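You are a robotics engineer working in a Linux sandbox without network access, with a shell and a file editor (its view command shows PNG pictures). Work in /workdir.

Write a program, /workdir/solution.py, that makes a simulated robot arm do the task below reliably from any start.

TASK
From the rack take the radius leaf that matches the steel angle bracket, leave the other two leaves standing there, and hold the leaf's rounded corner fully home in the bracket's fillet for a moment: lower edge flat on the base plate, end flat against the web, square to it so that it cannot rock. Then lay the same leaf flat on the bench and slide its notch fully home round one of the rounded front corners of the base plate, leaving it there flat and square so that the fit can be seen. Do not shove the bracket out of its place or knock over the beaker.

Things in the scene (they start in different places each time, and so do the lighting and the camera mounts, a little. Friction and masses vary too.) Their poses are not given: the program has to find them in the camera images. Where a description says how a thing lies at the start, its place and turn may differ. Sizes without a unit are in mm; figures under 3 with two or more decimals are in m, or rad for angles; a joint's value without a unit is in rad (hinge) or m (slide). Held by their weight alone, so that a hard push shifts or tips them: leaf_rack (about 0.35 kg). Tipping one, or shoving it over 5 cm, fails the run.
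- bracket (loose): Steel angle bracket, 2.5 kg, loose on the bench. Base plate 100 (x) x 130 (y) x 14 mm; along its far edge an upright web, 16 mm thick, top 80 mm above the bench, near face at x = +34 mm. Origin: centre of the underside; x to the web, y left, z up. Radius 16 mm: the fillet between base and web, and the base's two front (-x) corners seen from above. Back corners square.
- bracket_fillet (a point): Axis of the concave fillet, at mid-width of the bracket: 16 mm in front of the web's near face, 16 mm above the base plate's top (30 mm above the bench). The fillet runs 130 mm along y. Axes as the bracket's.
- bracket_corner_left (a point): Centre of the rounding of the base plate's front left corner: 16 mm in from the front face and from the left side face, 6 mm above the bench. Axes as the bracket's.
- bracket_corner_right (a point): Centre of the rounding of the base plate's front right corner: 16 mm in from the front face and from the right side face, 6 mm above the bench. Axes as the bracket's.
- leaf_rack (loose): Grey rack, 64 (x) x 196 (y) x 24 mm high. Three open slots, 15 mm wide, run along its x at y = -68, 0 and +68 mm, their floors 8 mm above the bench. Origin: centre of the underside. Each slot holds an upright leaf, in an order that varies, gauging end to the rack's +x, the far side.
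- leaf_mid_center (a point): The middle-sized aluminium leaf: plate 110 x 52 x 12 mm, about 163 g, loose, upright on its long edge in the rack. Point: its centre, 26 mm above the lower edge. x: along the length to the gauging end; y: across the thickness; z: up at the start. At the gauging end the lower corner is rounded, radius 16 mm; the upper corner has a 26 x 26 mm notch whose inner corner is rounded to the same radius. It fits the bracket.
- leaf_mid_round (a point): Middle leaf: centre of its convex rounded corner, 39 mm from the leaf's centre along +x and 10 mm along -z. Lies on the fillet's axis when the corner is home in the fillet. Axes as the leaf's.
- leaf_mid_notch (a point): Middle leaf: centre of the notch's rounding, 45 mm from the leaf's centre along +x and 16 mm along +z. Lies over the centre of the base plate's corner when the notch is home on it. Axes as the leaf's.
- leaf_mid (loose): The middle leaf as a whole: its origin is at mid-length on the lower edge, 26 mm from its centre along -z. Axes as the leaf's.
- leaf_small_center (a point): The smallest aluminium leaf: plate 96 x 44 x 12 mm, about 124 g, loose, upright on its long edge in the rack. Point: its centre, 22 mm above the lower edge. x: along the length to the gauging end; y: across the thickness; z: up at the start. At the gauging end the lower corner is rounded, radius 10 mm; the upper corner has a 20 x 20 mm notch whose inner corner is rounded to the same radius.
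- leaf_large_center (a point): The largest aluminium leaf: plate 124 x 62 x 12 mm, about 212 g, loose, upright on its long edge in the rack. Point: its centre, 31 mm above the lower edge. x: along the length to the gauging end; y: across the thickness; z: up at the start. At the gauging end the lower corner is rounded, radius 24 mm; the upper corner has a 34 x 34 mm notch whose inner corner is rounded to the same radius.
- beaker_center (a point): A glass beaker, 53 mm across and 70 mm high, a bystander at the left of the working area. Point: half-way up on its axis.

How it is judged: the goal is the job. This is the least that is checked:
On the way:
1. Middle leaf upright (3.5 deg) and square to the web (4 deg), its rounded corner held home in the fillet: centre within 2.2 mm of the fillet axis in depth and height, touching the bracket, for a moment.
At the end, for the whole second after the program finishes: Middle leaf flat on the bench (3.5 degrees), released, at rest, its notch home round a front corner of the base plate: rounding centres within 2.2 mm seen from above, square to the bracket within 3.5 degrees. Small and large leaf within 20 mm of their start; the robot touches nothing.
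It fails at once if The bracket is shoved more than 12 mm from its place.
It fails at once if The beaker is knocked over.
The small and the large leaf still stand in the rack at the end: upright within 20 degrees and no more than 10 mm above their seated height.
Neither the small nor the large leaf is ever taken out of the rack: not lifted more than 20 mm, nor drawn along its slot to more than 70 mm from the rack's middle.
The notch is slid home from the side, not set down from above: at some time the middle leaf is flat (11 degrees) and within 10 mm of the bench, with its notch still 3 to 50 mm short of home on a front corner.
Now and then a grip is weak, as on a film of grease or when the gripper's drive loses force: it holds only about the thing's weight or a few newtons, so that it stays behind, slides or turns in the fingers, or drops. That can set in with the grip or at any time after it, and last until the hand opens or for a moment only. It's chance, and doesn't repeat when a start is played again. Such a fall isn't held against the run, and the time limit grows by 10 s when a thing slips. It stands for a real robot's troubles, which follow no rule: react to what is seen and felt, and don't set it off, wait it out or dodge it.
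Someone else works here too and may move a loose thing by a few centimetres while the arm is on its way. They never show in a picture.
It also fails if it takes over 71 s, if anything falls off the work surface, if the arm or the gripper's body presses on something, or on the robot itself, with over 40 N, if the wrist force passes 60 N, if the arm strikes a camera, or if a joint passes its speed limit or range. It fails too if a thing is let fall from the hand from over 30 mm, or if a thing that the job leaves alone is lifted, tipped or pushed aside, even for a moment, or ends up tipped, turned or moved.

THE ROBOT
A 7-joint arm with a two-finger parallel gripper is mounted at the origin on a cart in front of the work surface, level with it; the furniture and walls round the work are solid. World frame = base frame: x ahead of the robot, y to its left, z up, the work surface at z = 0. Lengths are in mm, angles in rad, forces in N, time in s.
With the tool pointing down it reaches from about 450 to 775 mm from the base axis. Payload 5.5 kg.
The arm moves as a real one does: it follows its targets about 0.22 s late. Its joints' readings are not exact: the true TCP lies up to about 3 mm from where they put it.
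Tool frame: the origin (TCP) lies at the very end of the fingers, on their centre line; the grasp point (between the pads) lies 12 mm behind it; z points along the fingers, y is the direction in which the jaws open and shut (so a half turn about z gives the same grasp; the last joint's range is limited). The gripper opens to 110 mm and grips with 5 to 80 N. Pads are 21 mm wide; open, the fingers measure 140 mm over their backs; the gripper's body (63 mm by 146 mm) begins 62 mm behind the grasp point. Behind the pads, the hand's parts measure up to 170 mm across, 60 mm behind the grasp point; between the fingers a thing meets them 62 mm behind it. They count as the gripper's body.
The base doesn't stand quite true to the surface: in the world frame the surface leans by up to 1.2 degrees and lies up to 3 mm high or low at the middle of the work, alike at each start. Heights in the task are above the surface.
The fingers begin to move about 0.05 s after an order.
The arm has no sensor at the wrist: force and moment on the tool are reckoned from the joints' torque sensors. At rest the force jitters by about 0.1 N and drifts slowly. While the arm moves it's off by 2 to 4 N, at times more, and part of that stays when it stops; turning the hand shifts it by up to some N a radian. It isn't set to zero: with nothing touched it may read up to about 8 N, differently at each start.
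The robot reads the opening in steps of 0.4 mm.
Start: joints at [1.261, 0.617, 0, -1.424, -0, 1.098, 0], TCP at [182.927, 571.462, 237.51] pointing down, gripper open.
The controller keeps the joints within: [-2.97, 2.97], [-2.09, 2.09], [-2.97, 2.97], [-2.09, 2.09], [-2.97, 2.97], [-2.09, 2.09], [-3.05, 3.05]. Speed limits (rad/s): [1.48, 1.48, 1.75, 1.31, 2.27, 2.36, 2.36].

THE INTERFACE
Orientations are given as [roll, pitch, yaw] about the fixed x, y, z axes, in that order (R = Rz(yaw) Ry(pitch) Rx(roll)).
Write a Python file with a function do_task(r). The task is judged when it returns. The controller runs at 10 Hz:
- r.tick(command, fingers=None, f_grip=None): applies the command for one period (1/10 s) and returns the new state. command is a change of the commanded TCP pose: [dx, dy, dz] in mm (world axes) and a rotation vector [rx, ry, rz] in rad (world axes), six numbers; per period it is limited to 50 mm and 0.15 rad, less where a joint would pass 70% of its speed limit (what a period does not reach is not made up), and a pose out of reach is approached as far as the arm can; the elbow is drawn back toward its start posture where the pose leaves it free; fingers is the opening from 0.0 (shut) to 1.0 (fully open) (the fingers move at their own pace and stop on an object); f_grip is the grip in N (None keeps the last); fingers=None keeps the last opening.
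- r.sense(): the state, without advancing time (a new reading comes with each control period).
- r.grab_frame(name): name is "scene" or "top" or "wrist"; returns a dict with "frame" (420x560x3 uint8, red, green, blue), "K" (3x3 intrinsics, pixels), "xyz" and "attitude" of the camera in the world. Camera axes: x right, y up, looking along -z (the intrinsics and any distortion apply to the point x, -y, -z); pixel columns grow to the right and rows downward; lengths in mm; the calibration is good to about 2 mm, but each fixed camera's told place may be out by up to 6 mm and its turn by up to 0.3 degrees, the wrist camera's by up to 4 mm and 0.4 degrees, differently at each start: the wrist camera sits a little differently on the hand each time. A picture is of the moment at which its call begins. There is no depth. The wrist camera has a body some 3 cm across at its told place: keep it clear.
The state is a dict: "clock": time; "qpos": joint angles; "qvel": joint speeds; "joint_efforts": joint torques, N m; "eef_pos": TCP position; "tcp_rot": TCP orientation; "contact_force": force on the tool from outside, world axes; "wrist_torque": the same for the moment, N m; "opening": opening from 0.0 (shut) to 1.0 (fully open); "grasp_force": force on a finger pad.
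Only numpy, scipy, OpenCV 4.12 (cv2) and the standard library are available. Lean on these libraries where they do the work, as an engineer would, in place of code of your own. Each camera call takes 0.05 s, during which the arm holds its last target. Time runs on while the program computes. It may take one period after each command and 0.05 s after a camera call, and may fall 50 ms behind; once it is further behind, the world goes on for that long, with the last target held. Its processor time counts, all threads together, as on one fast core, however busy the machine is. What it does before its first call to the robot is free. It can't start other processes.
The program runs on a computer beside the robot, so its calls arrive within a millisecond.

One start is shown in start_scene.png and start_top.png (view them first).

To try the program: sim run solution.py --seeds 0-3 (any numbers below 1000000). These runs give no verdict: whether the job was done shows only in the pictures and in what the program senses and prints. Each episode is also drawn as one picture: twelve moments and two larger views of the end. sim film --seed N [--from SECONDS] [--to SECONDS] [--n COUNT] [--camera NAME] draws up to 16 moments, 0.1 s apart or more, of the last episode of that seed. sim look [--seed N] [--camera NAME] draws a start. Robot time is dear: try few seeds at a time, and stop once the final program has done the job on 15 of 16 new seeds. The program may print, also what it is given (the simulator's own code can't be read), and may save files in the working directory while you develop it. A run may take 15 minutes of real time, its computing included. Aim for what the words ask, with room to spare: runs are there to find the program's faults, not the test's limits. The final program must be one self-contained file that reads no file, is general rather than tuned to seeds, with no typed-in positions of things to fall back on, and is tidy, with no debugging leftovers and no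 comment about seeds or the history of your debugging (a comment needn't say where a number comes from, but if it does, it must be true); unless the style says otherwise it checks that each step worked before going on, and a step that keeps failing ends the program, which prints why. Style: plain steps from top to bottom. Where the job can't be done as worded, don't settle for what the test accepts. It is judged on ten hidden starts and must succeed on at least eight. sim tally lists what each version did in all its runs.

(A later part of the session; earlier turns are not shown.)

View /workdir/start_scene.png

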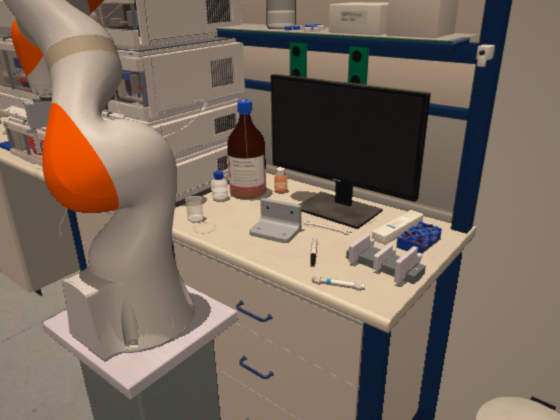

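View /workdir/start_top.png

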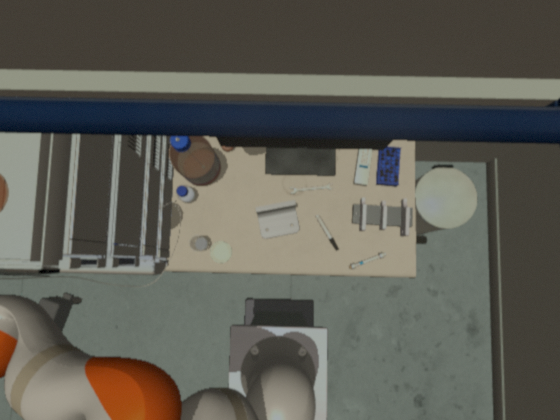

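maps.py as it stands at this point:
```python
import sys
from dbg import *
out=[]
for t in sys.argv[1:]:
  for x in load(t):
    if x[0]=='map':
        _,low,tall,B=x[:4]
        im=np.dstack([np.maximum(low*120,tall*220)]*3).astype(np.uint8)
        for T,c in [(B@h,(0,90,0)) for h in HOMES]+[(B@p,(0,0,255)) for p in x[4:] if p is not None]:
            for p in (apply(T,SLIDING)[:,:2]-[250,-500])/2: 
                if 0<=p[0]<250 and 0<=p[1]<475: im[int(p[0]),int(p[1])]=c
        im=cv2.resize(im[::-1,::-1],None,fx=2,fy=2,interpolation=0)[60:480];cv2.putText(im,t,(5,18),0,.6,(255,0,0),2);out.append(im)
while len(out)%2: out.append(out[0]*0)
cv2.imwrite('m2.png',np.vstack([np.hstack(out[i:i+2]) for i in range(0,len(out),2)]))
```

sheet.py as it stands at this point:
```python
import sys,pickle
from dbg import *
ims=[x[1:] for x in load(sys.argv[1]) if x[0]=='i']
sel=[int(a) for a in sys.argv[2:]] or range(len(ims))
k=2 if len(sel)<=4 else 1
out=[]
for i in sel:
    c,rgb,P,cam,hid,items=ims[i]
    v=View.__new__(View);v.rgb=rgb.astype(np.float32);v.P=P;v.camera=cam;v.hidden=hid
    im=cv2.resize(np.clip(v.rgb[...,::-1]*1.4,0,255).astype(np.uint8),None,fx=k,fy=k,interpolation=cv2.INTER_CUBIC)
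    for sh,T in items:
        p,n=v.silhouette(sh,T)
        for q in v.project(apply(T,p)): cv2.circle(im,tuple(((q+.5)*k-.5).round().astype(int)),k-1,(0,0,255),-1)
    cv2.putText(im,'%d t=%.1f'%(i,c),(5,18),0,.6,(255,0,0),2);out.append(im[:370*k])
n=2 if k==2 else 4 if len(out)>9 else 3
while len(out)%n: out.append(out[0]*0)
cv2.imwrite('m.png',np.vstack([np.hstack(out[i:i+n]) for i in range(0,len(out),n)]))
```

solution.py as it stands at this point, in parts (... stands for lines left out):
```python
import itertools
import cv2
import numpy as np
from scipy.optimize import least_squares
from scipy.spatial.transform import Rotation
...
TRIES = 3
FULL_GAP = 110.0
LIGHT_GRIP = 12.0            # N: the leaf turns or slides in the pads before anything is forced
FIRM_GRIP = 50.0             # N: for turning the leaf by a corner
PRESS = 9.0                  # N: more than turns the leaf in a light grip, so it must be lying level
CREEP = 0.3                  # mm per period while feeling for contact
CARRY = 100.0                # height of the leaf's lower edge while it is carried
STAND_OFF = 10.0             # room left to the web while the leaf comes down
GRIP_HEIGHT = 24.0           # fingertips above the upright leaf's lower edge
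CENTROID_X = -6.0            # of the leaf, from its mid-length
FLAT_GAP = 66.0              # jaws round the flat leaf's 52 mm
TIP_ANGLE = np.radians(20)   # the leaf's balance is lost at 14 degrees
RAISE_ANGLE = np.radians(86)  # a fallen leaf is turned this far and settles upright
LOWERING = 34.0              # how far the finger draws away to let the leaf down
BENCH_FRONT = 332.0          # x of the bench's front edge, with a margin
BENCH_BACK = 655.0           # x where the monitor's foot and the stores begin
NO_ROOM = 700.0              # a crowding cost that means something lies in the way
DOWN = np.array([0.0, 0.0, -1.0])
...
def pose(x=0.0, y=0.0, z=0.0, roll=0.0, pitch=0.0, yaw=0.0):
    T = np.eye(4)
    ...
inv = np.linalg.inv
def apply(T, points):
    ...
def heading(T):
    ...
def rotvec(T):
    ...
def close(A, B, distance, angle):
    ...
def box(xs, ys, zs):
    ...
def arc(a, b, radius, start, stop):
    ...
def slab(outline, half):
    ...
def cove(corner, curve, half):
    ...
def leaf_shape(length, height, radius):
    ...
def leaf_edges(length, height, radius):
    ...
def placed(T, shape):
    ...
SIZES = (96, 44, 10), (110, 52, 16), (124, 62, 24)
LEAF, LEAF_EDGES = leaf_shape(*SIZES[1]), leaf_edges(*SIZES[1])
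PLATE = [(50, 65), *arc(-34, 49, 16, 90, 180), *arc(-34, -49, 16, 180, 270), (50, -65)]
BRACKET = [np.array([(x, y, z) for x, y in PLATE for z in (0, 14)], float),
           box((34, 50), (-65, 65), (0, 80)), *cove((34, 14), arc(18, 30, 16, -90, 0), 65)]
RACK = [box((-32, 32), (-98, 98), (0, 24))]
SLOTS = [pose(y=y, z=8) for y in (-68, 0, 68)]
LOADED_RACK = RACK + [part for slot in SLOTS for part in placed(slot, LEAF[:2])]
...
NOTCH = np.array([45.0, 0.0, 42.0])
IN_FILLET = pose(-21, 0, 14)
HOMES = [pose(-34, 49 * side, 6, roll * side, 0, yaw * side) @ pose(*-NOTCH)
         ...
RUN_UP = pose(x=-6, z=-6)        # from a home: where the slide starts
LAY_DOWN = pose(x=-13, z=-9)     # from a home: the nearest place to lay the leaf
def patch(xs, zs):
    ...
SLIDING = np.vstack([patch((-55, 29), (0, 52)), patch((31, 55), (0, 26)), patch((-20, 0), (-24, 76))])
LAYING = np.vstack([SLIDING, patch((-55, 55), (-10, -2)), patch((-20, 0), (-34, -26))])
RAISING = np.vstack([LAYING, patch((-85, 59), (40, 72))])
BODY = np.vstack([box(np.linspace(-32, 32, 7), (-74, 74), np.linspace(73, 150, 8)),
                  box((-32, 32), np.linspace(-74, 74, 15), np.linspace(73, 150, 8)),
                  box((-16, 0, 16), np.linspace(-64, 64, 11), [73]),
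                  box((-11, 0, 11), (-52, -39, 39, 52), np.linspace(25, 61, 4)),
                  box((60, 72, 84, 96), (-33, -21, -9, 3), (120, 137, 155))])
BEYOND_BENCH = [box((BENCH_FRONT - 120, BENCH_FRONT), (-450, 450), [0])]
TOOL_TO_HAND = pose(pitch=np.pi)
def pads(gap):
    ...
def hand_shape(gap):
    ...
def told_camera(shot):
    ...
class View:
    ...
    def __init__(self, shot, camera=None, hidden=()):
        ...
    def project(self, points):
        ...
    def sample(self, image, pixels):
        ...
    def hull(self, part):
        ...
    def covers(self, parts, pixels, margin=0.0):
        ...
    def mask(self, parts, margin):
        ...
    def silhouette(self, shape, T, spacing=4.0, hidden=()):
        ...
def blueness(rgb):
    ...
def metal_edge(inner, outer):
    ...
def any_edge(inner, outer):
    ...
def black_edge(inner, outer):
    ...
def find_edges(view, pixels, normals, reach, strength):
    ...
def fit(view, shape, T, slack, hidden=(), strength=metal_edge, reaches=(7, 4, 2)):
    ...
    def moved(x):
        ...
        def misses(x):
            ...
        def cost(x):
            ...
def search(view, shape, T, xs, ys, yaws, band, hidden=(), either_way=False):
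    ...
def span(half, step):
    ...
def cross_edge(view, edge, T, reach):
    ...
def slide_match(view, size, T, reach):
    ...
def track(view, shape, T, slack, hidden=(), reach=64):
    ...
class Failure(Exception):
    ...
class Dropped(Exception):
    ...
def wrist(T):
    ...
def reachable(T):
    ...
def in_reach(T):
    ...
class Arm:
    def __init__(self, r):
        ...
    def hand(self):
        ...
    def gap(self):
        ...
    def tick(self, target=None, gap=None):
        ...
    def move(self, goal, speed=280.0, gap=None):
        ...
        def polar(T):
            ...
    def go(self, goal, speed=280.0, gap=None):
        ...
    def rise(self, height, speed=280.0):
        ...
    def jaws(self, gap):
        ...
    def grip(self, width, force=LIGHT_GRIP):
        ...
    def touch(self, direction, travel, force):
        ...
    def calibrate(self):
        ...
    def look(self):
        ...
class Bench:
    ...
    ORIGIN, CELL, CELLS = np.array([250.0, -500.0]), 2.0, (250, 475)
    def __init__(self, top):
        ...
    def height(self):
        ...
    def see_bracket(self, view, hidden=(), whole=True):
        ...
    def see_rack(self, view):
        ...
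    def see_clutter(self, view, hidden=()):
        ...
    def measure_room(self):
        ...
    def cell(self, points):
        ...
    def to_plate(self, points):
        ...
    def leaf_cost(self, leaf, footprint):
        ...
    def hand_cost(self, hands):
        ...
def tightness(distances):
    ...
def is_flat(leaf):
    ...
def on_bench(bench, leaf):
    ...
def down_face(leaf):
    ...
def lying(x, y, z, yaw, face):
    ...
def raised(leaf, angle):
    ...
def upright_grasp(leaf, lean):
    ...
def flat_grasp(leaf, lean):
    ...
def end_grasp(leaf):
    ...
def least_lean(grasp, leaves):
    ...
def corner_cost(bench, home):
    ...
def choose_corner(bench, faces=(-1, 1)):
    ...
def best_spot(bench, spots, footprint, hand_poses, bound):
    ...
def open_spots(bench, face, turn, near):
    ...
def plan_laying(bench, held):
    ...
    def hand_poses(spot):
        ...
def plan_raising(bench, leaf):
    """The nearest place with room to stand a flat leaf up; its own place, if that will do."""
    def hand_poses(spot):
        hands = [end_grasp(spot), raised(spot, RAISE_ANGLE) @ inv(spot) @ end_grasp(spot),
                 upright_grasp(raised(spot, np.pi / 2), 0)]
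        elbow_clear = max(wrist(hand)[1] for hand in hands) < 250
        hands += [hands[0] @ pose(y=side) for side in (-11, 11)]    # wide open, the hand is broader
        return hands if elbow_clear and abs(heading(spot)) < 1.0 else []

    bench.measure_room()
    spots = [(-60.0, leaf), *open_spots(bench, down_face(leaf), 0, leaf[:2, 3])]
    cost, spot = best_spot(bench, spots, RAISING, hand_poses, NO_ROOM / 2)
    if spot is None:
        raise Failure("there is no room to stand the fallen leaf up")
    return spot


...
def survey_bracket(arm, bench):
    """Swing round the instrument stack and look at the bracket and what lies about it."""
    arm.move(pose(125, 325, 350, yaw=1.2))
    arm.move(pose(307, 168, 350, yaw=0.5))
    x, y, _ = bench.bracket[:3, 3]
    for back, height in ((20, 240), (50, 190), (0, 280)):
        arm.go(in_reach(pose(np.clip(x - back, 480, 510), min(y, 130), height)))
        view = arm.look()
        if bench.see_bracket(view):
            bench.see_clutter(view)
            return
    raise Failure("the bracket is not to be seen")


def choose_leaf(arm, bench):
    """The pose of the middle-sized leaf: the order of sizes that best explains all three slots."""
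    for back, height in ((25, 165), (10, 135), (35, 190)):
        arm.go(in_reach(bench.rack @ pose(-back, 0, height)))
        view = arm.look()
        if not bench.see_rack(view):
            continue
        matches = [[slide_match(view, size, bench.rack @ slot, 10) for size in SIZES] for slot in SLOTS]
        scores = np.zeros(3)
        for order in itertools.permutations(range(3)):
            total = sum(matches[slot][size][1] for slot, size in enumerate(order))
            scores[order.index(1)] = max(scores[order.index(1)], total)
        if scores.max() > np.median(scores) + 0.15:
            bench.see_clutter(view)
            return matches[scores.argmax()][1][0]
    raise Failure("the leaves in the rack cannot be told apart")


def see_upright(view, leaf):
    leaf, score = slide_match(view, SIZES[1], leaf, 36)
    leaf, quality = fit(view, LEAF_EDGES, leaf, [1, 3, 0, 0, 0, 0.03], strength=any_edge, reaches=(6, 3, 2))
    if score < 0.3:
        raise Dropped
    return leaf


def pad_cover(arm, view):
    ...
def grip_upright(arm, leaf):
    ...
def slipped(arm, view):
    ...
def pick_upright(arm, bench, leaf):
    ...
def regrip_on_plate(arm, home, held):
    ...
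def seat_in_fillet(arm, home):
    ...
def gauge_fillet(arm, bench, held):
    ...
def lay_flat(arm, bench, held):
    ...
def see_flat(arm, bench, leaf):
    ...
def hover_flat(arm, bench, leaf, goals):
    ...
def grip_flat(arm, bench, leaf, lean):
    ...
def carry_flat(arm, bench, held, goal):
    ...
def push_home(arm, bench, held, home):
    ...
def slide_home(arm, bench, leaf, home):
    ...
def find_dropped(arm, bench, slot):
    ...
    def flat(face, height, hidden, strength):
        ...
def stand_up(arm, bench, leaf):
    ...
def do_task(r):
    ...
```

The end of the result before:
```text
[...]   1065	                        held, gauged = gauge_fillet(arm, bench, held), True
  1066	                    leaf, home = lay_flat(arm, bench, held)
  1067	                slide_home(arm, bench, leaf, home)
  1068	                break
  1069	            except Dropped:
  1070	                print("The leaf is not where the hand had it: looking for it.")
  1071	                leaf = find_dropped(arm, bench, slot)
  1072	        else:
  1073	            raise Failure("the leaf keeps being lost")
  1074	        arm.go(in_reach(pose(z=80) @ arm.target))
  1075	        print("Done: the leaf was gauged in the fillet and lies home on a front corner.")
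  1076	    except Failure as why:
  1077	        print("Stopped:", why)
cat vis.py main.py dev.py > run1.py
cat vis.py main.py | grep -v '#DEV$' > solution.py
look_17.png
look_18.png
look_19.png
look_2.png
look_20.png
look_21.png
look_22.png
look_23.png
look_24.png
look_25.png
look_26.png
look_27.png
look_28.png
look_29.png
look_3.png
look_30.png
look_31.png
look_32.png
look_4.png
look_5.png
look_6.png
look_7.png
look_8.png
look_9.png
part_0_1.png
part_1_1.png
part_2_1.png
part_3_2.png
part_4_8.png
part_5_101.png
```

```bash
cd /workdir && ls -t pics | head -20; grep -n "106" o.txt | head; sim --help 2>&1 | head -30; cat dev.py; cat summ.py
```

```bash
cd /workdir && sim film --seed 106 --from 26 --to 44 --n 12 --camera top
```

```text
film_41_112.png
film_41_111.png
film_41_110.png
film_41_109.png
film_41_108.png
film_41_107.png
film_41_106.png
film_41_101.png
part_5_101.png
film_33_105.png
film_33_104.png
film_33_103.png
film_33_102.png
film_33_101.png
film_33_100.png
film_27_8.png
part_4_8.png
film_26_8.png
film_25_20.png
film_25_11.png
50:seed 106: ran (46.29 s, 0.69 s of it while the program computed)
79:    30.3 track 7 [ 424.34  169.99    5.67  -90.      0.   -106.13] 0.94
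82:    32.3 track 7 [ 424.08  169.8     6.11  -90.     -0.   -106.14] 0.94
372:seed 106 drawn, picture: /workdir/pics/film_41_106.png
usage: sim [-h] {run,look,film,tally} ...

positional arguments:
  {run,look,film,tally}

options:
  -h, --help            show this help message and exit

# ---- development harness
import pickle as _pk, time as _t, os as _os
np.set_printoptions(precision=2,suppress=True,linewidth=170)
_S={'r':None,'ims':[],'rec':[]}
def _st(T): return np.r_[T[:3,3],np.degrees(Rotation.from_matrix(T[:3,:3]).as_euler('xyz'))]
def log(*a):
    print('%.1f'%_S['r'].sense()['clock'],*[_st(x) if isinstance(x,np.ndarray) and x.shape==(4,4) else round(float(x),2) if isinstance(x,(float,np.floating)) else x for x in a])
def _w(x): _pk.dump(x,_S['f']);_S['f'].flush()
def show(v,items): _w(('i',_S['r'].sense()['clock'],(v.rgb-4).round().astype(np.uint8),v.P,v.camera,v.hidden,items))
class _R:
    def __init__(s,r): s.r=r
    def sense(s): return s.r.sense()
    def tick(s,c,f=None,g=None):
        x=s.r.tick(c,f,g);_w(('t',np.array(c),f,g,x));return x
    def grab_frame(s,n):
        x=s.r.grab_frame(n);_w(('f',n,x,s.r.sense()));return x
_do=do_task
def do_task(r):
    tag='%06d'%int.from_bytes(_os.urandom(2),'big');print('tag',tag)
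    _S['r']=r;_S['f']=open('data/r_%s.pkl'%tag,'wb')
    _do(_R(r))
TEST=None
import sys,re
for blk in re.split(r'(?m)^(?=seed \d+: )',open(sys.argv[1]).read()):
    if not blk.startswith('seed'): continue
    L=blk.splitlines();print(L[0],re.search(r"\{.*\}",L[1]).group(0),L[3].strip() if len(L)>3 else '')
    B=[list(map(float,m.group(1).split())) for m in re.finditer(r'track 7 \[([^\]]*)\] (?:0\.[5-9]|1)',blk)];B=[b for b in B if abs(b[3])<1]
    if len(B)>2: print('    bracket',B[2][:2],B[2][5],'->',B[-1][:2],B[-1][5])
    for l in L[4:]:
        if re.search('FILLET|CORNER|plan|homes|NO touch|resync|The |Stopped|Done|fallen|raise|standing|Error|line',l): print(l[:170])
```

```text
picture: /workdir/pics/part_6_106.png
```

View /workdir/pics/part_6_106.png

```bash
cd /workdir && sed -n 50,100p o.txt; grep -n "DEV" main.py vis.py
```

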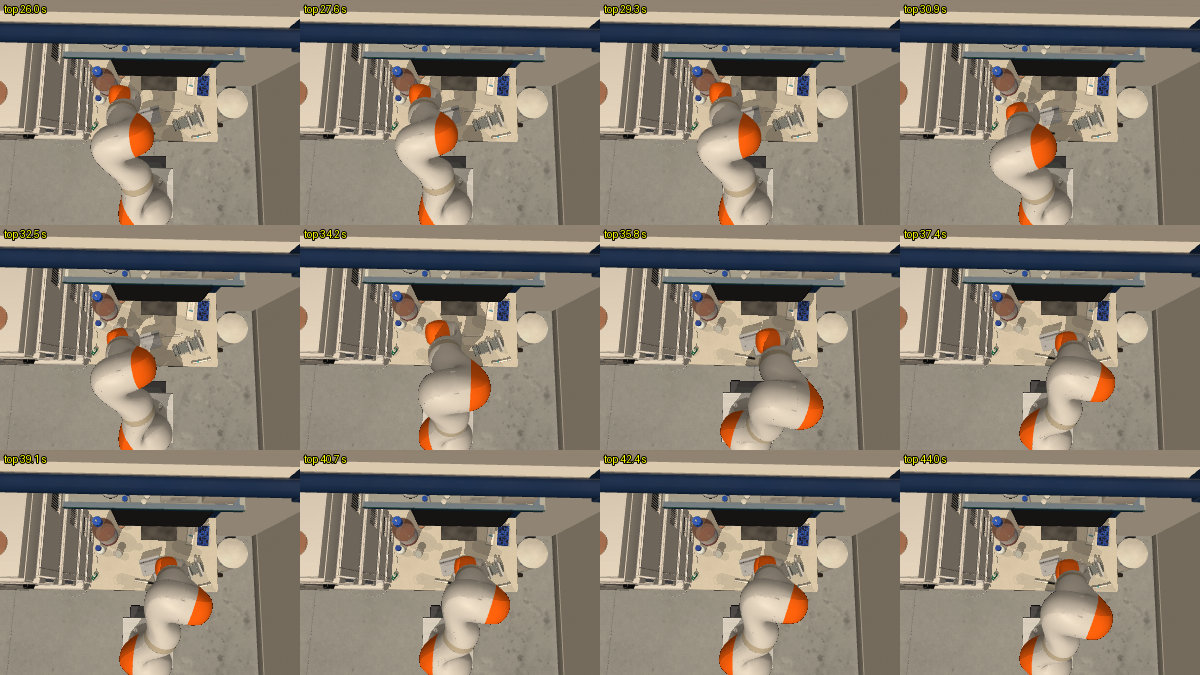

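```text
seed 106: ran (46.29 s, 0.69 s of it while the program computed)
  peaks (forces smoothed over 0.04 s; joint_speed as a share of its limit): {'wrist_N': 23.28, 'joint_speed': 0.53}
  printed:
    tag 052914
    0.1 cal [ 0.85 -0.16  2.62 -0.   -0.   -0.01] 0.92
    0.3 top [479.   -11.     0.     0.     0.    13.75] 0.95 [ 448.   -256.      0.      0.      0.     20.63] 0.67
    4.4 track 7 [476.65  -6.83  -0.82   0.     0.    16.4 ] 0.96
    6.4 rack [ 448.59 -251.98   -0.52    0.      0.     20.55] 0.57 0.73
    6.4 sizes [0.26 0.28 0.72 0.61 0.34 0.31 0.34 0.69 0.32] [1.21 1.4  2.02]
    7.9 rack [ 447.72 -253.45   -0.79    0.      0.     20.49] 0.47 0.79
    7.9 upright [ 427.83 -188.54    7.48    0.      0.     20.16] 0.62 0.44
    9.3 grip 11.91
    10.0 cover 0.13 11.99
    11.3 cover 0.02 11.99
    12.8 track 7 [476.82  -8.6   -0.31   0.     0.    16.29] 0.99
    12.8 cover -0.04 11.99
    14.3 track 7 [477.02  -9.55   0.52   0.     0.    16.24] 0.95
    14.3 cover -0.1 11.99
    16.3   touch [ 0.  0. -1.] 3.68 [-0.78 -0.98 -0.86 -0.95 14.54 23.71 16.95]
    18.7   touch [0.96 0.28 0.  ] 5.03 [0.22 0.26 0.3  2.   4.14 6.02 3.38]
    19.2   touch [ 0.  0. -1.] 0.21 [ 0.   -0.12  0.4  15.21 24.17 20.27]
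    19.2 FILLET True 1.49 -1.56
    20.0 hold [-1.93 -1.14  9.87]
    20.1 track 7 [476.97  -9.63   0.52   0.     0.    16.29] 0.94
    20.4 homes [ 623.55 2376.58 2423.53 1941.96]
    20.4 plan 691.66 [-79. -91.   6. -90.   0.   0.] [ 101.28    0.    281.4  -180.     57.89 -180.  ]
    24.3 track 7 [476.36  -9.07   0.52   0.     0.    16.07] 1.0
    24.3 cover -0.05 12.0
    26.3   touch [ 0.  0. -1.] 2.03 [ 0.15 -0.1  -0.07  0.61  4.76  6.19  5.18]
    30.3 track 7 [ 424.34  169.99    5.67  -90.      0.   -106.13] 0.94
    30.3 CORNER 45.14 175.0 122.2
    32.3 grip 51.75
    32.3 track 7 [ 424.08  169.8     6.11  -90.     -0.   -106.14] 0.94
    36.1 track 7 [477.36  -8.87   0.52   0.     0.    16.32] 1.0
    38.9   touch [ 0.  0. -1.] 3.25 [ 0.1  -0.31  0.96  2.26 10.56 14.32  9.2 ]
    39.2 track 7 [477.77  -9.6    0.52   0.     0.    16.36] 1.0
    39.2 track 7 [ 422.85 -125.76    6.39  -90.      0.     16.33] 0.98
    39.8 track 7 [477.75  -9.58   0.52   0.     0.    16.27] 1.0
    39.8 track 7 [ 424.83 -124.22    6.54  -90.      0.     16.33] 1.0
    40.3 track 7 [477.77  -9.49   0.52   0.     0.    16.23] 0.99
    40.3 track 7 [ 425.95 -121.66    6.49  -90.      0.     16.27] 1.0
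    41.3   touch [-0.28  0.96  0.  ] 1.9 [0.24 0.06 0.3  0.2  3.14 4.32 3.08]
    42.3   touch [0.96 0.28 0.  ] 1.78 [-0.5  -0.65 -0.8  -0.94  0.9   2.77  1.45]
    43.9 track 7 [477.86  -9.12   0.52   0.     0.    16.29] 1.0
    43.9 track 7 [ 427.49 -119.05    6.06  -89.99    0.04   16.31] 0.95
    43.9 CORNER -0.2 -0.37 -0.03
    Done: the leaf was gauged in the fillet and lies home on a front corner.
seed 107: ran (46.35 s, 0.45 s of it while the program computed)
  peaks (forces smoothed over 0.04 s; joint_speed as a share of its limit): {'wrist_N': 22.13, 'joint_speed': 0.48}
  printed:
    tag 036130
main.py:14:    log('track', len(shape), found, quality); show(view, [(shape, found)])  #DEV
main.py:100:            log('resync', goal, self.hand)  #DEV
main.py:120:        log('grip', self.gap)  #DEV
main.py:128:        begin = self.hand  #DEV
main.py:135:                history.append(np.dot(self.state["contact_force"], direction))  #DEV
main.py:137:                log('  touch', direction, (self.hand[:3,3]-begin[:3,3])@direction, history[0]-np.r_[history[-6:], np.dot(self.state["contact_force"], direction)])  #DEV
main.py:139:        log('  NO touch', direction, history[0]-np.array(history))  #DEV
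main.py:148:            log('cal', inv(self.hand) @ seen, quality); show(view, [(pads(FULL_GAP), seen)])  #DEV
main.py:174:        log('top', self.bracket, bracket_score, self.rack, rack_score)  #DEV
main.py:198:        log('rack', found, score, quality); show(view, [(RACK, found)])  #DEV
main.py:225:        self.dbg = low, tall, self.bracket  #DEV
main.py:325:    log('homes', np.array([h[0] for h in homes]))  #DEV
main.py:328:        _w(('map', *bench.dbg))  #DEV
main.py:380:    _w(('map', *bench.dbg, plan[0], inv(bench.bracket) @ plan[1])); log('plan', bound, plan[0], inv(bench.bracket @ plan[0] @ LAY_DOWN) @ plan[1])  #DEV
main.py:396:    log('raise at', cost, spot)  #DEV
main.py:431:        log('sizes', np.array([[m[1] for m in row] for row in matches]).ravel(), scores)  #DEV
main.py:441:    log('upright', leaf, score, quality); show(view, [(LEAF_EDGES, leaf)])  #DEV
main.py:464:    log('cover', pad_cover(arm, view) - arm.mark, arm.state['grasp_force'])  #DEV
main.py:548:        log('FILLET', steady, along, up)  #DEV
main.py:554:            log('hold', arm.state['contact_force']); bench.see_bracket(arm.look(), placed(arm.hand @ held, LEAF), False)  #DEV
main.py:599:        log('flat high', found, quality); show(view, [(LEAF, found)])  #DEV
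main.py:666:        log('CORNER', along, across, np.degrees(rotvec(inv(goal) @ leaf)[1]))  #DEV
main.py:694:        log('fallen?', face, height, leaf, score, quality); show(view, [(LEAF, leaf)])  #DEV
main.py:710:    log('standing?', leaf, score); show(view, [(LEAF_EDGES, leaf)])  #DEV
main.py:753:        if TEST: leaf = TEST(arm, bench, leaf, slot)  #DEV
main.py:769:                log('DROPPED')  #DEV
```

```bash
cd /workdir && sim film --seed 106 --from 36 --to 46 --n 6 --camera scene; python3 maps.py 052914; python3 sheet.py 052914 | tail -3
```

```text
picture: /workdir/pics/part_7_106.png
```

View /workdir/pics/part_7_106.png

View /workdir/m.png

View /workdir/m2.png

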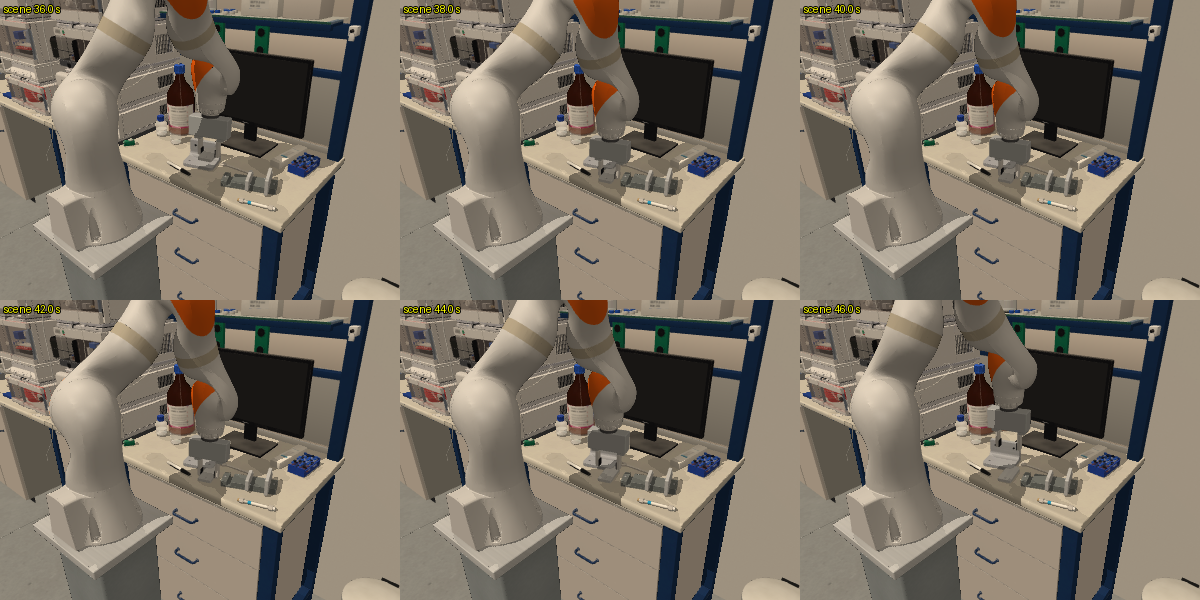

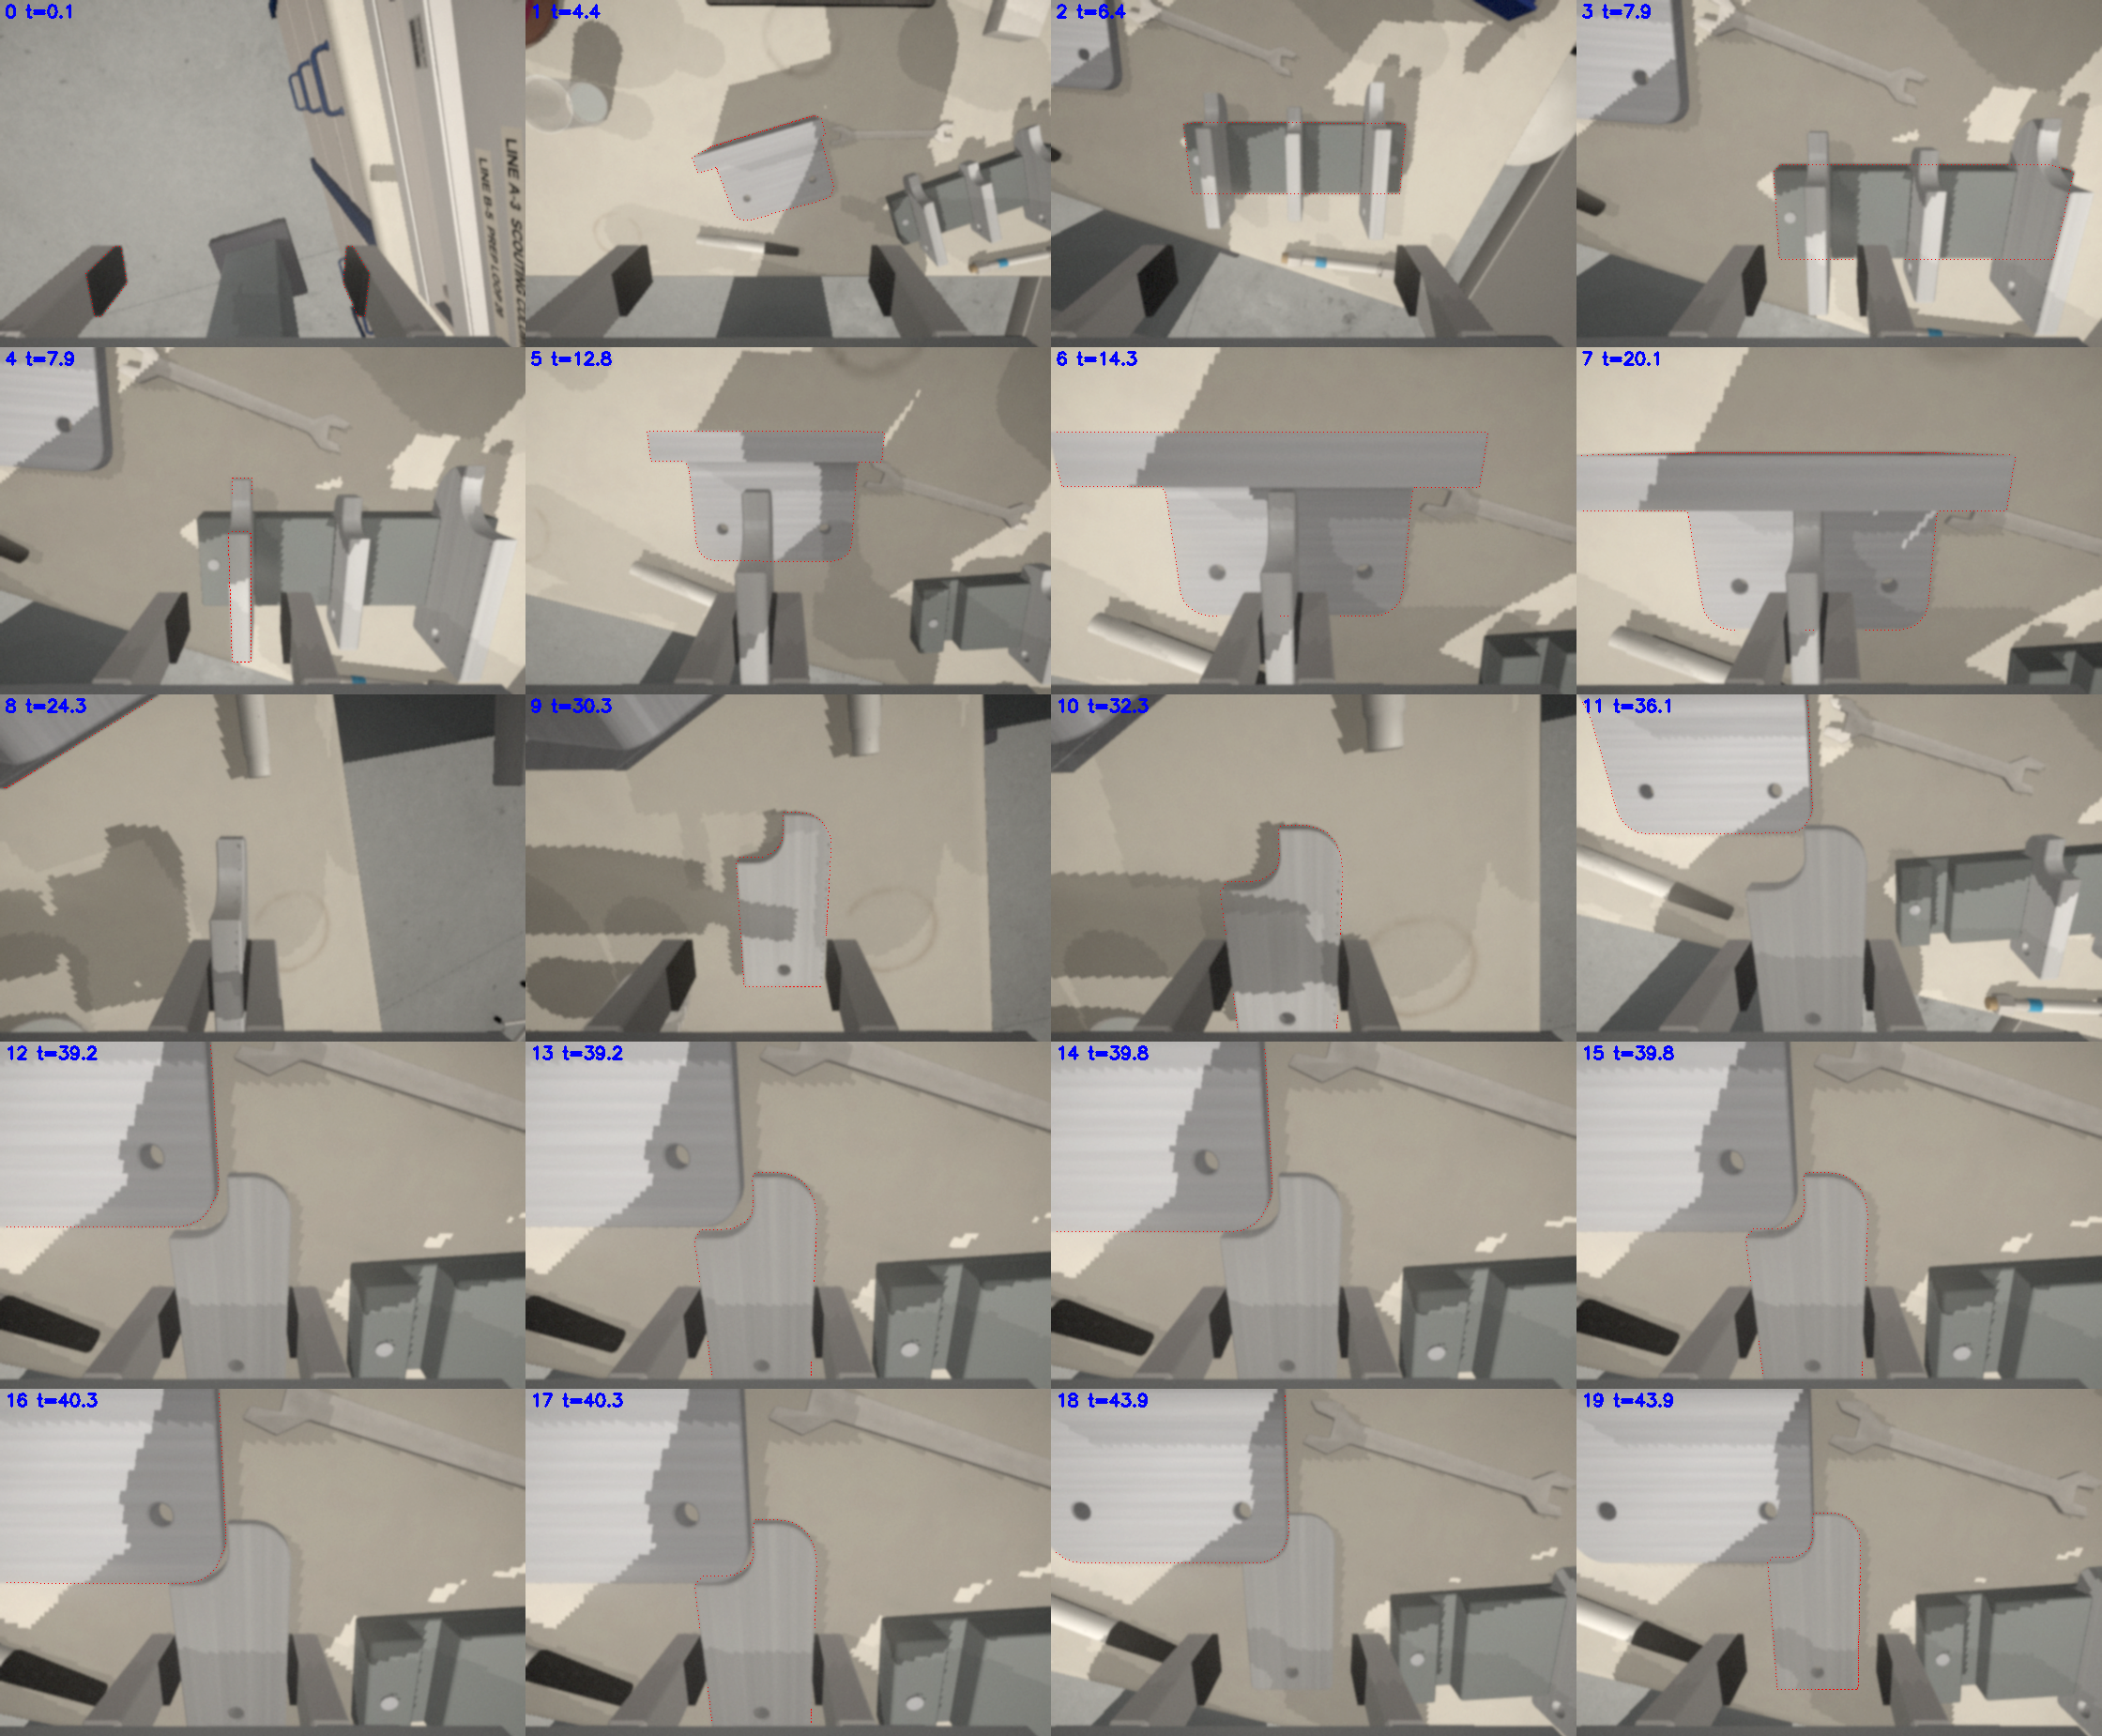

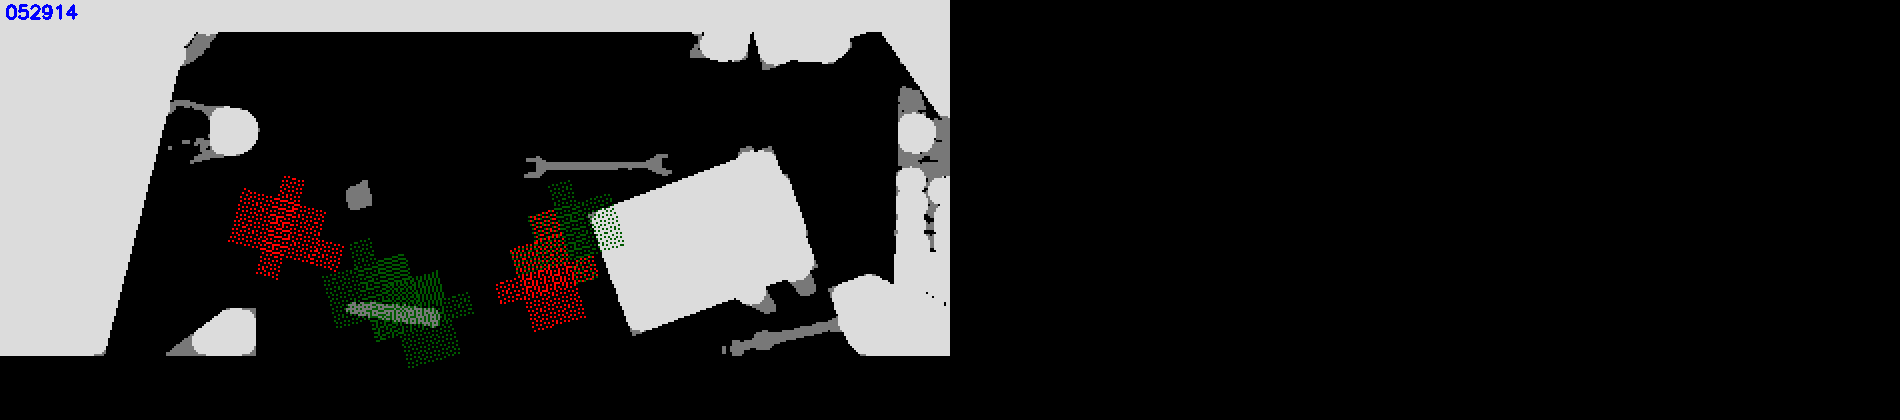

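```bash
cd /workdir && cat replan.py maps.py test1.py; grep -h "tag " o.txt; sed -n 160,235p main.py; ls -t data | head -30
```

```text
# offline: rebuild maps from recorded frames and replan
import sys,time,pickle
from multi import getv,load
exec(open('vis.py').read()+open('main.py').read())
from dbg import st
T0=None
def log(*a): print('   ',*[st(x) if isinstance(x,np.ndarray) and x.shape==(4,4) else x for x in a])
def show(*a): pass
for t in map(int,sys.argv[1:]):
    f=open('data/r_%06d.pkl'%(t+100000),'wb')
    _w=lambda x:(pickle.dump(x,f),f.flush())
    ims=[x for x in load(t) if x[0]=='i']
    b=Bench.__new__(Bench);b.taken=np.ones(b.CELLS,bool);n=0;nr=0
    for i,x in enumerate(ims):
        sh,T=x[-1][0] if x[-1] else ([],None)
        v,_,c=getv(t,i);v.__class__=View
        if len(sh)==7 and sh[0].max()>60 and abs(T[2,2])>.9 and n<3:
            b.bracket=T;n+=1
            if n==1:b.see_clutter(v)
            if n==2:
                L=b.bracket@IN_FILLET@pose(-10,0,86);b.see_clutter(v,placed(L,LEAF))
        if len(sh)==1:
            b.rack=T;nr+=1
            if nr==1:b.see_clutter(v)
    lean=least_lean(upright_grasp,[b.bracket@IN_FILLET@pose(x=-30)]);held=inv(upright_grasp(np.eye(4),lean))
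    print(t,st(b.bracket));t0=time.time()
    try: plan_laying(b,held)
    except Failure as e: print(e)
    print('    t',time.time()-t0)
import sys
from dbg import *
out=[]
for t in sys.argv[1:]:
  for x in load(t):
    if x[0]=='map':
        _,low,tall,B=x[:4]
        im=np.dstack([np.maximum(low*120,tall*220)]*3).astype(np.uint8)
        for T,c in [(B@h,(0,90,0)) for h in HOMES]+[(B@p,(0,0,255)) for p in x[4:] if p is not None]:
            for p in (apply(T,SLIDING)[:,:2]-[250,-500])/2: 
                if 0<=p[0]<250 and 0<=p[1]<475: im[int(p[0]),int(p[1])]=c
        im=cv2.resize(im[::-1,::-1],None,fx=2,fy=2,interpolation=0)[60:480];cv2.putText(im,t,(5,18),0,.6,(255,0,0),2);out.append(im)
while len(out)%2: out.append(out[0]*0)
cv2.imwrite('m2.png',np.vstack([np.hstack(out[i:i+2]) for i in range(0,len(out),2)]))
def TEST(arm,bench,leaf,slot):
    held=pick_upright(arm,bench,leaf)
    lay_flat(arm,bench,held)
    log('TEST START')
    return find_dropped(arm,bench,slot)
    tag 008141
    tag 052914
    tag 036130
    tag 036758
    tag 064922
    tag 008305
    tag 025700
    tag 017352

# ---------------------------------------------------------------- what is known of the bench


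class Bench:
    """The bracket, the rack, and a map of where other things lie."""

    ORIGIN, CELL, CELLS = np.array([250.0, -500.0]), 2.0, (250, 475)

    def __init__(self, top):
        self.bracket, bracket_score = search(top, BRACKET[:2], pose(500, 80), span(160, 7),
                                             span(250, 7), span(0.85, 0.12), 1.5)
        self.rack, rack_score = search(top, LOADED_RACK, pose(490, -200), span(160, 7),
                                       span(210, 7), span(0.75, 0.12), 1.5)
        log('top', self.bracket, bracket_score, self.rack, rack_score)  #DEV
        if bracket_score < 0.4 or rack_score < 0.25:
            raise Failure("the top camera does not show both the bracket and the rack")
        self.taken = np.ones(self.CELLS, bool)
        self.sighted = False
        self.to_any = self.to_tall = None

    @property
    def height(self):
        return self.bracket[2, 3]

    def see_bracket(self, view, hidden=(), whole=True):
        """Its height is taken only from pictures that show the whole of it."""
        found, quality = track(view, BRACKET, self.bracket, [4, 4, 2 * whole, 0, 0, 0.04], hidden)
        if quality > 0.5:
            if self.sighted and not close(found, self.bracket, 8, 0.1):
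                print("The bracket is no longer where it was.")
            self.bracket, self.sighted = found, True
        return quality > 0.5

    def see_rack(self, view):
        rough, score = search(view, LOADED_RACK, self.rack, span(64, 4), span(64, 4),
                              span(0.3, 0.06), 3)
        found, quality = fit(view, RACK, rough, [4, 4, 2, 0, 0, 0.04], placed(rough, LOADED_RACK[1:]))
        log('rack', found, score, quality); show(view, [(RACK, found)])  #DEV
        if quality > 0.6:
            self.rack = found
        return quality > 0.6

    def see_clutter(self, view, hidden=()):
        """Mark what does not have the bench's colour. What has never been seen stays marked."""
        flat = np.moveaxis(np.indices(self.CELLS), 0, -1) * self.CELL + self.ORIGIN
        cells = np.dstack([flat, np.full(self.CELLS, self.height)])
        pixels = view.project(cells)
        shown = 1 - view.mask([*view.hidden, *hidden, *placed(self.bracket, BRACKET)], 4)
        shown[[0, -1]] = shown[:, [0, -1]] = 0
        beyond = cells[..., 0] < BENCH_FRONT
        shown = (view.sample(shown, pixels) > 0) & ~beyond
        blue = view.sample(cv2.GaussianBlur(blueness(view.rgb), (0, 0), 1.5), pixels)[shown]
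        bright = view.sample(view.rgb[..., 1], pixels)[shown]
        blue -= np.median(blue)
        self.taken[shown] = (blue > 0.017) | (blue < -0.08) | (bright < 0.25 * np.median(bright))
        self.taken[cells[..., 0] > BENCH_BACK] = True
        self.taken[beyond | (~shown & (self.to_plate(cells) < 10))] = False

    def measure_room(self):
        """For each cell, the distance to anything, and to anything wide enough to be tall."""
        low = cv2.morphologyEx(self.taken.astype(np.uint8), cv2.MORPH_OPEN, np.ones((2, 2)))
        rack = self.cell(apply(self.rack, box((-64, 64), (-98, 98), [0])))
        cv2.fillConvexPoly(low, cv2.convexHull(rack[:, ::-1].copy()), 1)
        tall = cv2.morphologyEx(low, cv2.MORPH_OPEN, cv2.getStructuringElement(cv2.MORPH_ELLIPSE, (15, 15)))
        self.dbg = low, tall, self.bracket  #DEV
        self.to_any, self.to_tall = (self.CELL * cv2.distanceTransform(1 - mask, cv2.DIST_L2, 5)
                                     for mask in (low, tall))

    def cell(self, points):
        cells = np.round((points[:, :2] - self.ORIGIN) / self.CELL)
        return np.clip(cells, 0, np.array(self.CELLS) - 1).astype(np.int32)

    def to_plate(self, points):
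        """How far each point is from the bracket, seen from above; negative over it."""
        return (np.abs(apply(inv(self.bracket), points)[..., :2]) - (50, 65)).max(-1)
r_017352.pkl
r_025700.pkl
r_008305.pkl
r_064922.pkl
r_052914.pkl
r_008141.pkl
r_036130.pkl
r_036758.pkl
r_102617.pkl
r_102220.pkl
r_155285.pkl
r_157303.pkl
r_164645.pkl
r_148433.pkl
r_145771.pkl
r_158184.pkl
r_104409.pkl
r_103688.pkl
r_148264.pkl
r_117185.pkl
r_058184.pkl
r_004409.pkl
r_002220.pkl
r_048433.pkl
r_029538.pkl
r_002617.pkl
r_045771.pkl
r_017496.pkl
r_064645.pkl
r_017185.pkl
```

```bash
cd /workdir && python3 - <<'E'
s=open('main.py').read()
old=s[s.index('    def measure_room(self):'):s.index('        self.dbg = low')]
new='''    def measure_room(self):
        """For each cell, the distance to anything, and to anything tall: a racked leaf or a wide thing."""
        def paint(mask, part, value):
            corners = self.cell(apply(self.rack, part))[:, ::-1].copy()
            cv2.fillConvexPoly(mask, cv2.convexHull(corners), value)

        low = cv2.morphologyEx(self.taken.astype(np.uint8), cv2.MORPH_OPEN, np.ones((2, 2)))
        tall = cv2.morphologyEx(low, cv2.MORPH_OPEN, cv2.getStructuringElement(cv2.MORPH_ELLIPSE, (15, 15)))
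        paint(low, RACK[0], 1)
        paint(tall, box((-72, 72), (-110, 110), [0]), 0)
        for mask, slot in itertools.product((low, tall), self.other_slots):
            paint(mask, apply(slot, box((-70, 70), (-8, 8), [0])), 1)
'''
s=s.replace(old,new)
s=s.replace('''        self.sighted = False
        self.to_any''','''        self.sighted, self.other_slots = False, SLOTS
        self.to_any''')
s=s.replace('''            bench.see_clutter(view)
            return matches[scores.argmax()][1][0]''','''            bench.see_clutter(view)
            bench.other_slots = np.delete(SLOTS, scores.argmax(), axis=0)
            return matches[scores.argmax()][1][0]''')
s=s.replace('''        rough, score = search(view, LOADED_RACK, self.rack, span(64, 4), span(64, 4),
                              span(0.3, 0.06), 3)''','''        rough, _ = search(view, LOADED_RACK, self.rack, span(64, 4), span(64, 4), span(0.3, 0.06), 3)''')
s=s.replace("log('rack', found, score, quality)","log('rack', found, quality)")
s=s.replace('''    leaf, quality = fit(view, LEAF_EDGES, leaf, [1, 3, 0, 0, 0, 0.03], strength=any_edge, reaches=(6, 3, 2))''','''    leaf, _ = fit(view, LEAF_EDGES, leaf, [1, 3, 0, 0, 0, 0.03], strength=any_edge, reaches=(6, 3, 2))''')
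s=s.replace("log('upright', leaf, score, quality)","log('upright', leaf, score)")
s=s.replace("    cost, spot = best_spot(bench, spots, RAISING","    _, spot = best_spot(bench, spots, RAISING").replace("log('raise at', cost, spot)","log('raise at', spot)")
open('main.py','w').write(s)
r=open('replan.py').read()
r=r.replace("        if len(sh)==1:\n","        if len(sh)==7 and len(sh[0])==2: y=(inv(b.rack)@T)[1,3];b.other_slots=[s for s in SLOTS if abs(s[1,3]-y)>20]\n        if len(sh)==1:\n")
r=r.replace("len(sh)==7 and sh[0].max()>60","len(sh)==7 and len(sh[0])>2 and sh[0].max()>60")
open('replan.py','w').write(r)
E
python3 replan.py 8141 52914 36130 36758 64922 8305 25700 17352; grep -E "homes|plan " o.txt; python3 maps.py 108141 152914 136130 136758 164922 108305 125700 117352
```

```text
8141 [457.82  58.21  -0.16   0.     0.     0.45]
    homes [ 221.94 1678.47   20.39  948.  ]
    plan 80.59801782135446 [-79.  91.   6.  90.   0.   0.] [208.93   0.    -6.14   0.    13.12   0.  ]
    t 0.10788989067077637
52914 [477.02  -9.55   0.52   0.     0.    16.24]
    homes [ 115.71  888.   2363.42 1921.96]
    plan 183.8089410701839 [-79. -91.   6. -90.   0.   0.] [ 101.05    0.    281.35 -180.     57.94 -180.  ]
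    t 0.10143136978149414
36130 [450.03 112.46   0.26   0.     0.     3.09]
    homes [  32.9      inf   50.72 1268.  ]
    plan 89.71739225378158 [-79. -91.   6. -90.   0.   0.] [154.71  -0.   -53.76  -0.    50.21  -0.  ]
    t 0.07406949996948242
36758 [517.52  -2.99   0.76   0.     0.   -17.69]
    homes [ 671.49 6732.      0.      0.  ]
    plan 1.2924697071141057e-26 [-76.  94.   6. -90.   0. -90.] [ 0.  0.  0. -0.  0. -0.]
    t 0.010153770446777344
64922 [537.61  11.92   1.4    0.     0.     5.03]
    homes [ 0.    0.   25.92  0.  ]
    plan 0.0 [-79. -91.   6. -90.   0.   0.] [ 0.  0.  0. -0.  0.  0.]
    t 0.009897470474243164
8305 [525.94 129.98   0.84   0.     0.    -0.43]
    homes [8. 0. 0. 0.]
    plan 0.0 [-79.  91.   6.  90.   0.   0.] [ 0.  0.  0.  0.  0. -0.]
    t 0.01173257827758789
25700 [568.13  80.34   1.14   0.     0.     3.75]
    homes [  0. 128.   0.   0.]
    plan 0.0 [-79. -91.   6. -90.   0.   0.] [ 0.  0. -0.  0.  0.  0.]
    t 0.009986400604248047
17352 [566.46 122.02   1.32   0.     0.    -3.96]
    homes [0. 0. 0. 0.]
    plan 0.0 [-76. -94.   6.  90.   0.  90.] [ 0.  0. -0.  0.  0. -0.]
    t 0.011653661727905273
    20.3 homes [ 222.03 1738.47   20.34  948.  ]
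    20.4 plan 80.55 [-79.  91.   6.  90.   0.   0.] [208.9    0.    -6.32   0.    13.15   0.  ]
    20.4 homes [ 623.55 2376.58 2423.53 1941.96]
    20.4 plan 691.66 [-79. -91.   6. -90.   0.   0.] [ 101.28    0.    281.4  -180.     57.89 -180.  ]
    21.9 homes [  33.01     inf   50.87 1268.  ]
    22.0 plan 94.66 [-79. -91.   6. -90.   0.   0.] [ 107.95   -0.    -51.38 -180.     82.33 -180.  ]
    20.5 homes [ 3795.49 10092.       0.       0.  ]
    20.5 plan 0.0 [-76.  94.   6. -90.   0. -90.] [ 0.  0.  0. -0.  0. -0.]
    21.2 homes [ 0.   0.  46.2  0. ]
    21.2 plan 0.0 [-79. -91.   6. -90.   0.   0.] [0. 0. 0. 0. 0. 0.]
    20.7 homes [8. 0. 0. 0.]
    20.7 plan 0.0 [-79.  91.   6.  90.   0.   0.] [ 0. -0.  0.  0.  0. -0.]
    21.0 homes [  0. 200.   0.   0.]
    21.0 plan 0.0 [-79. -91.   6. -90.   0.   0.] [0. 0. 0. 0. 0. 0.]
    21.3 homes [0. 0. 0. 0.]
    21.3 plan 0.0 [-79.  91.   6.  90.   0.   0.] [0. 0. 0. 0. 0. 0.]
```

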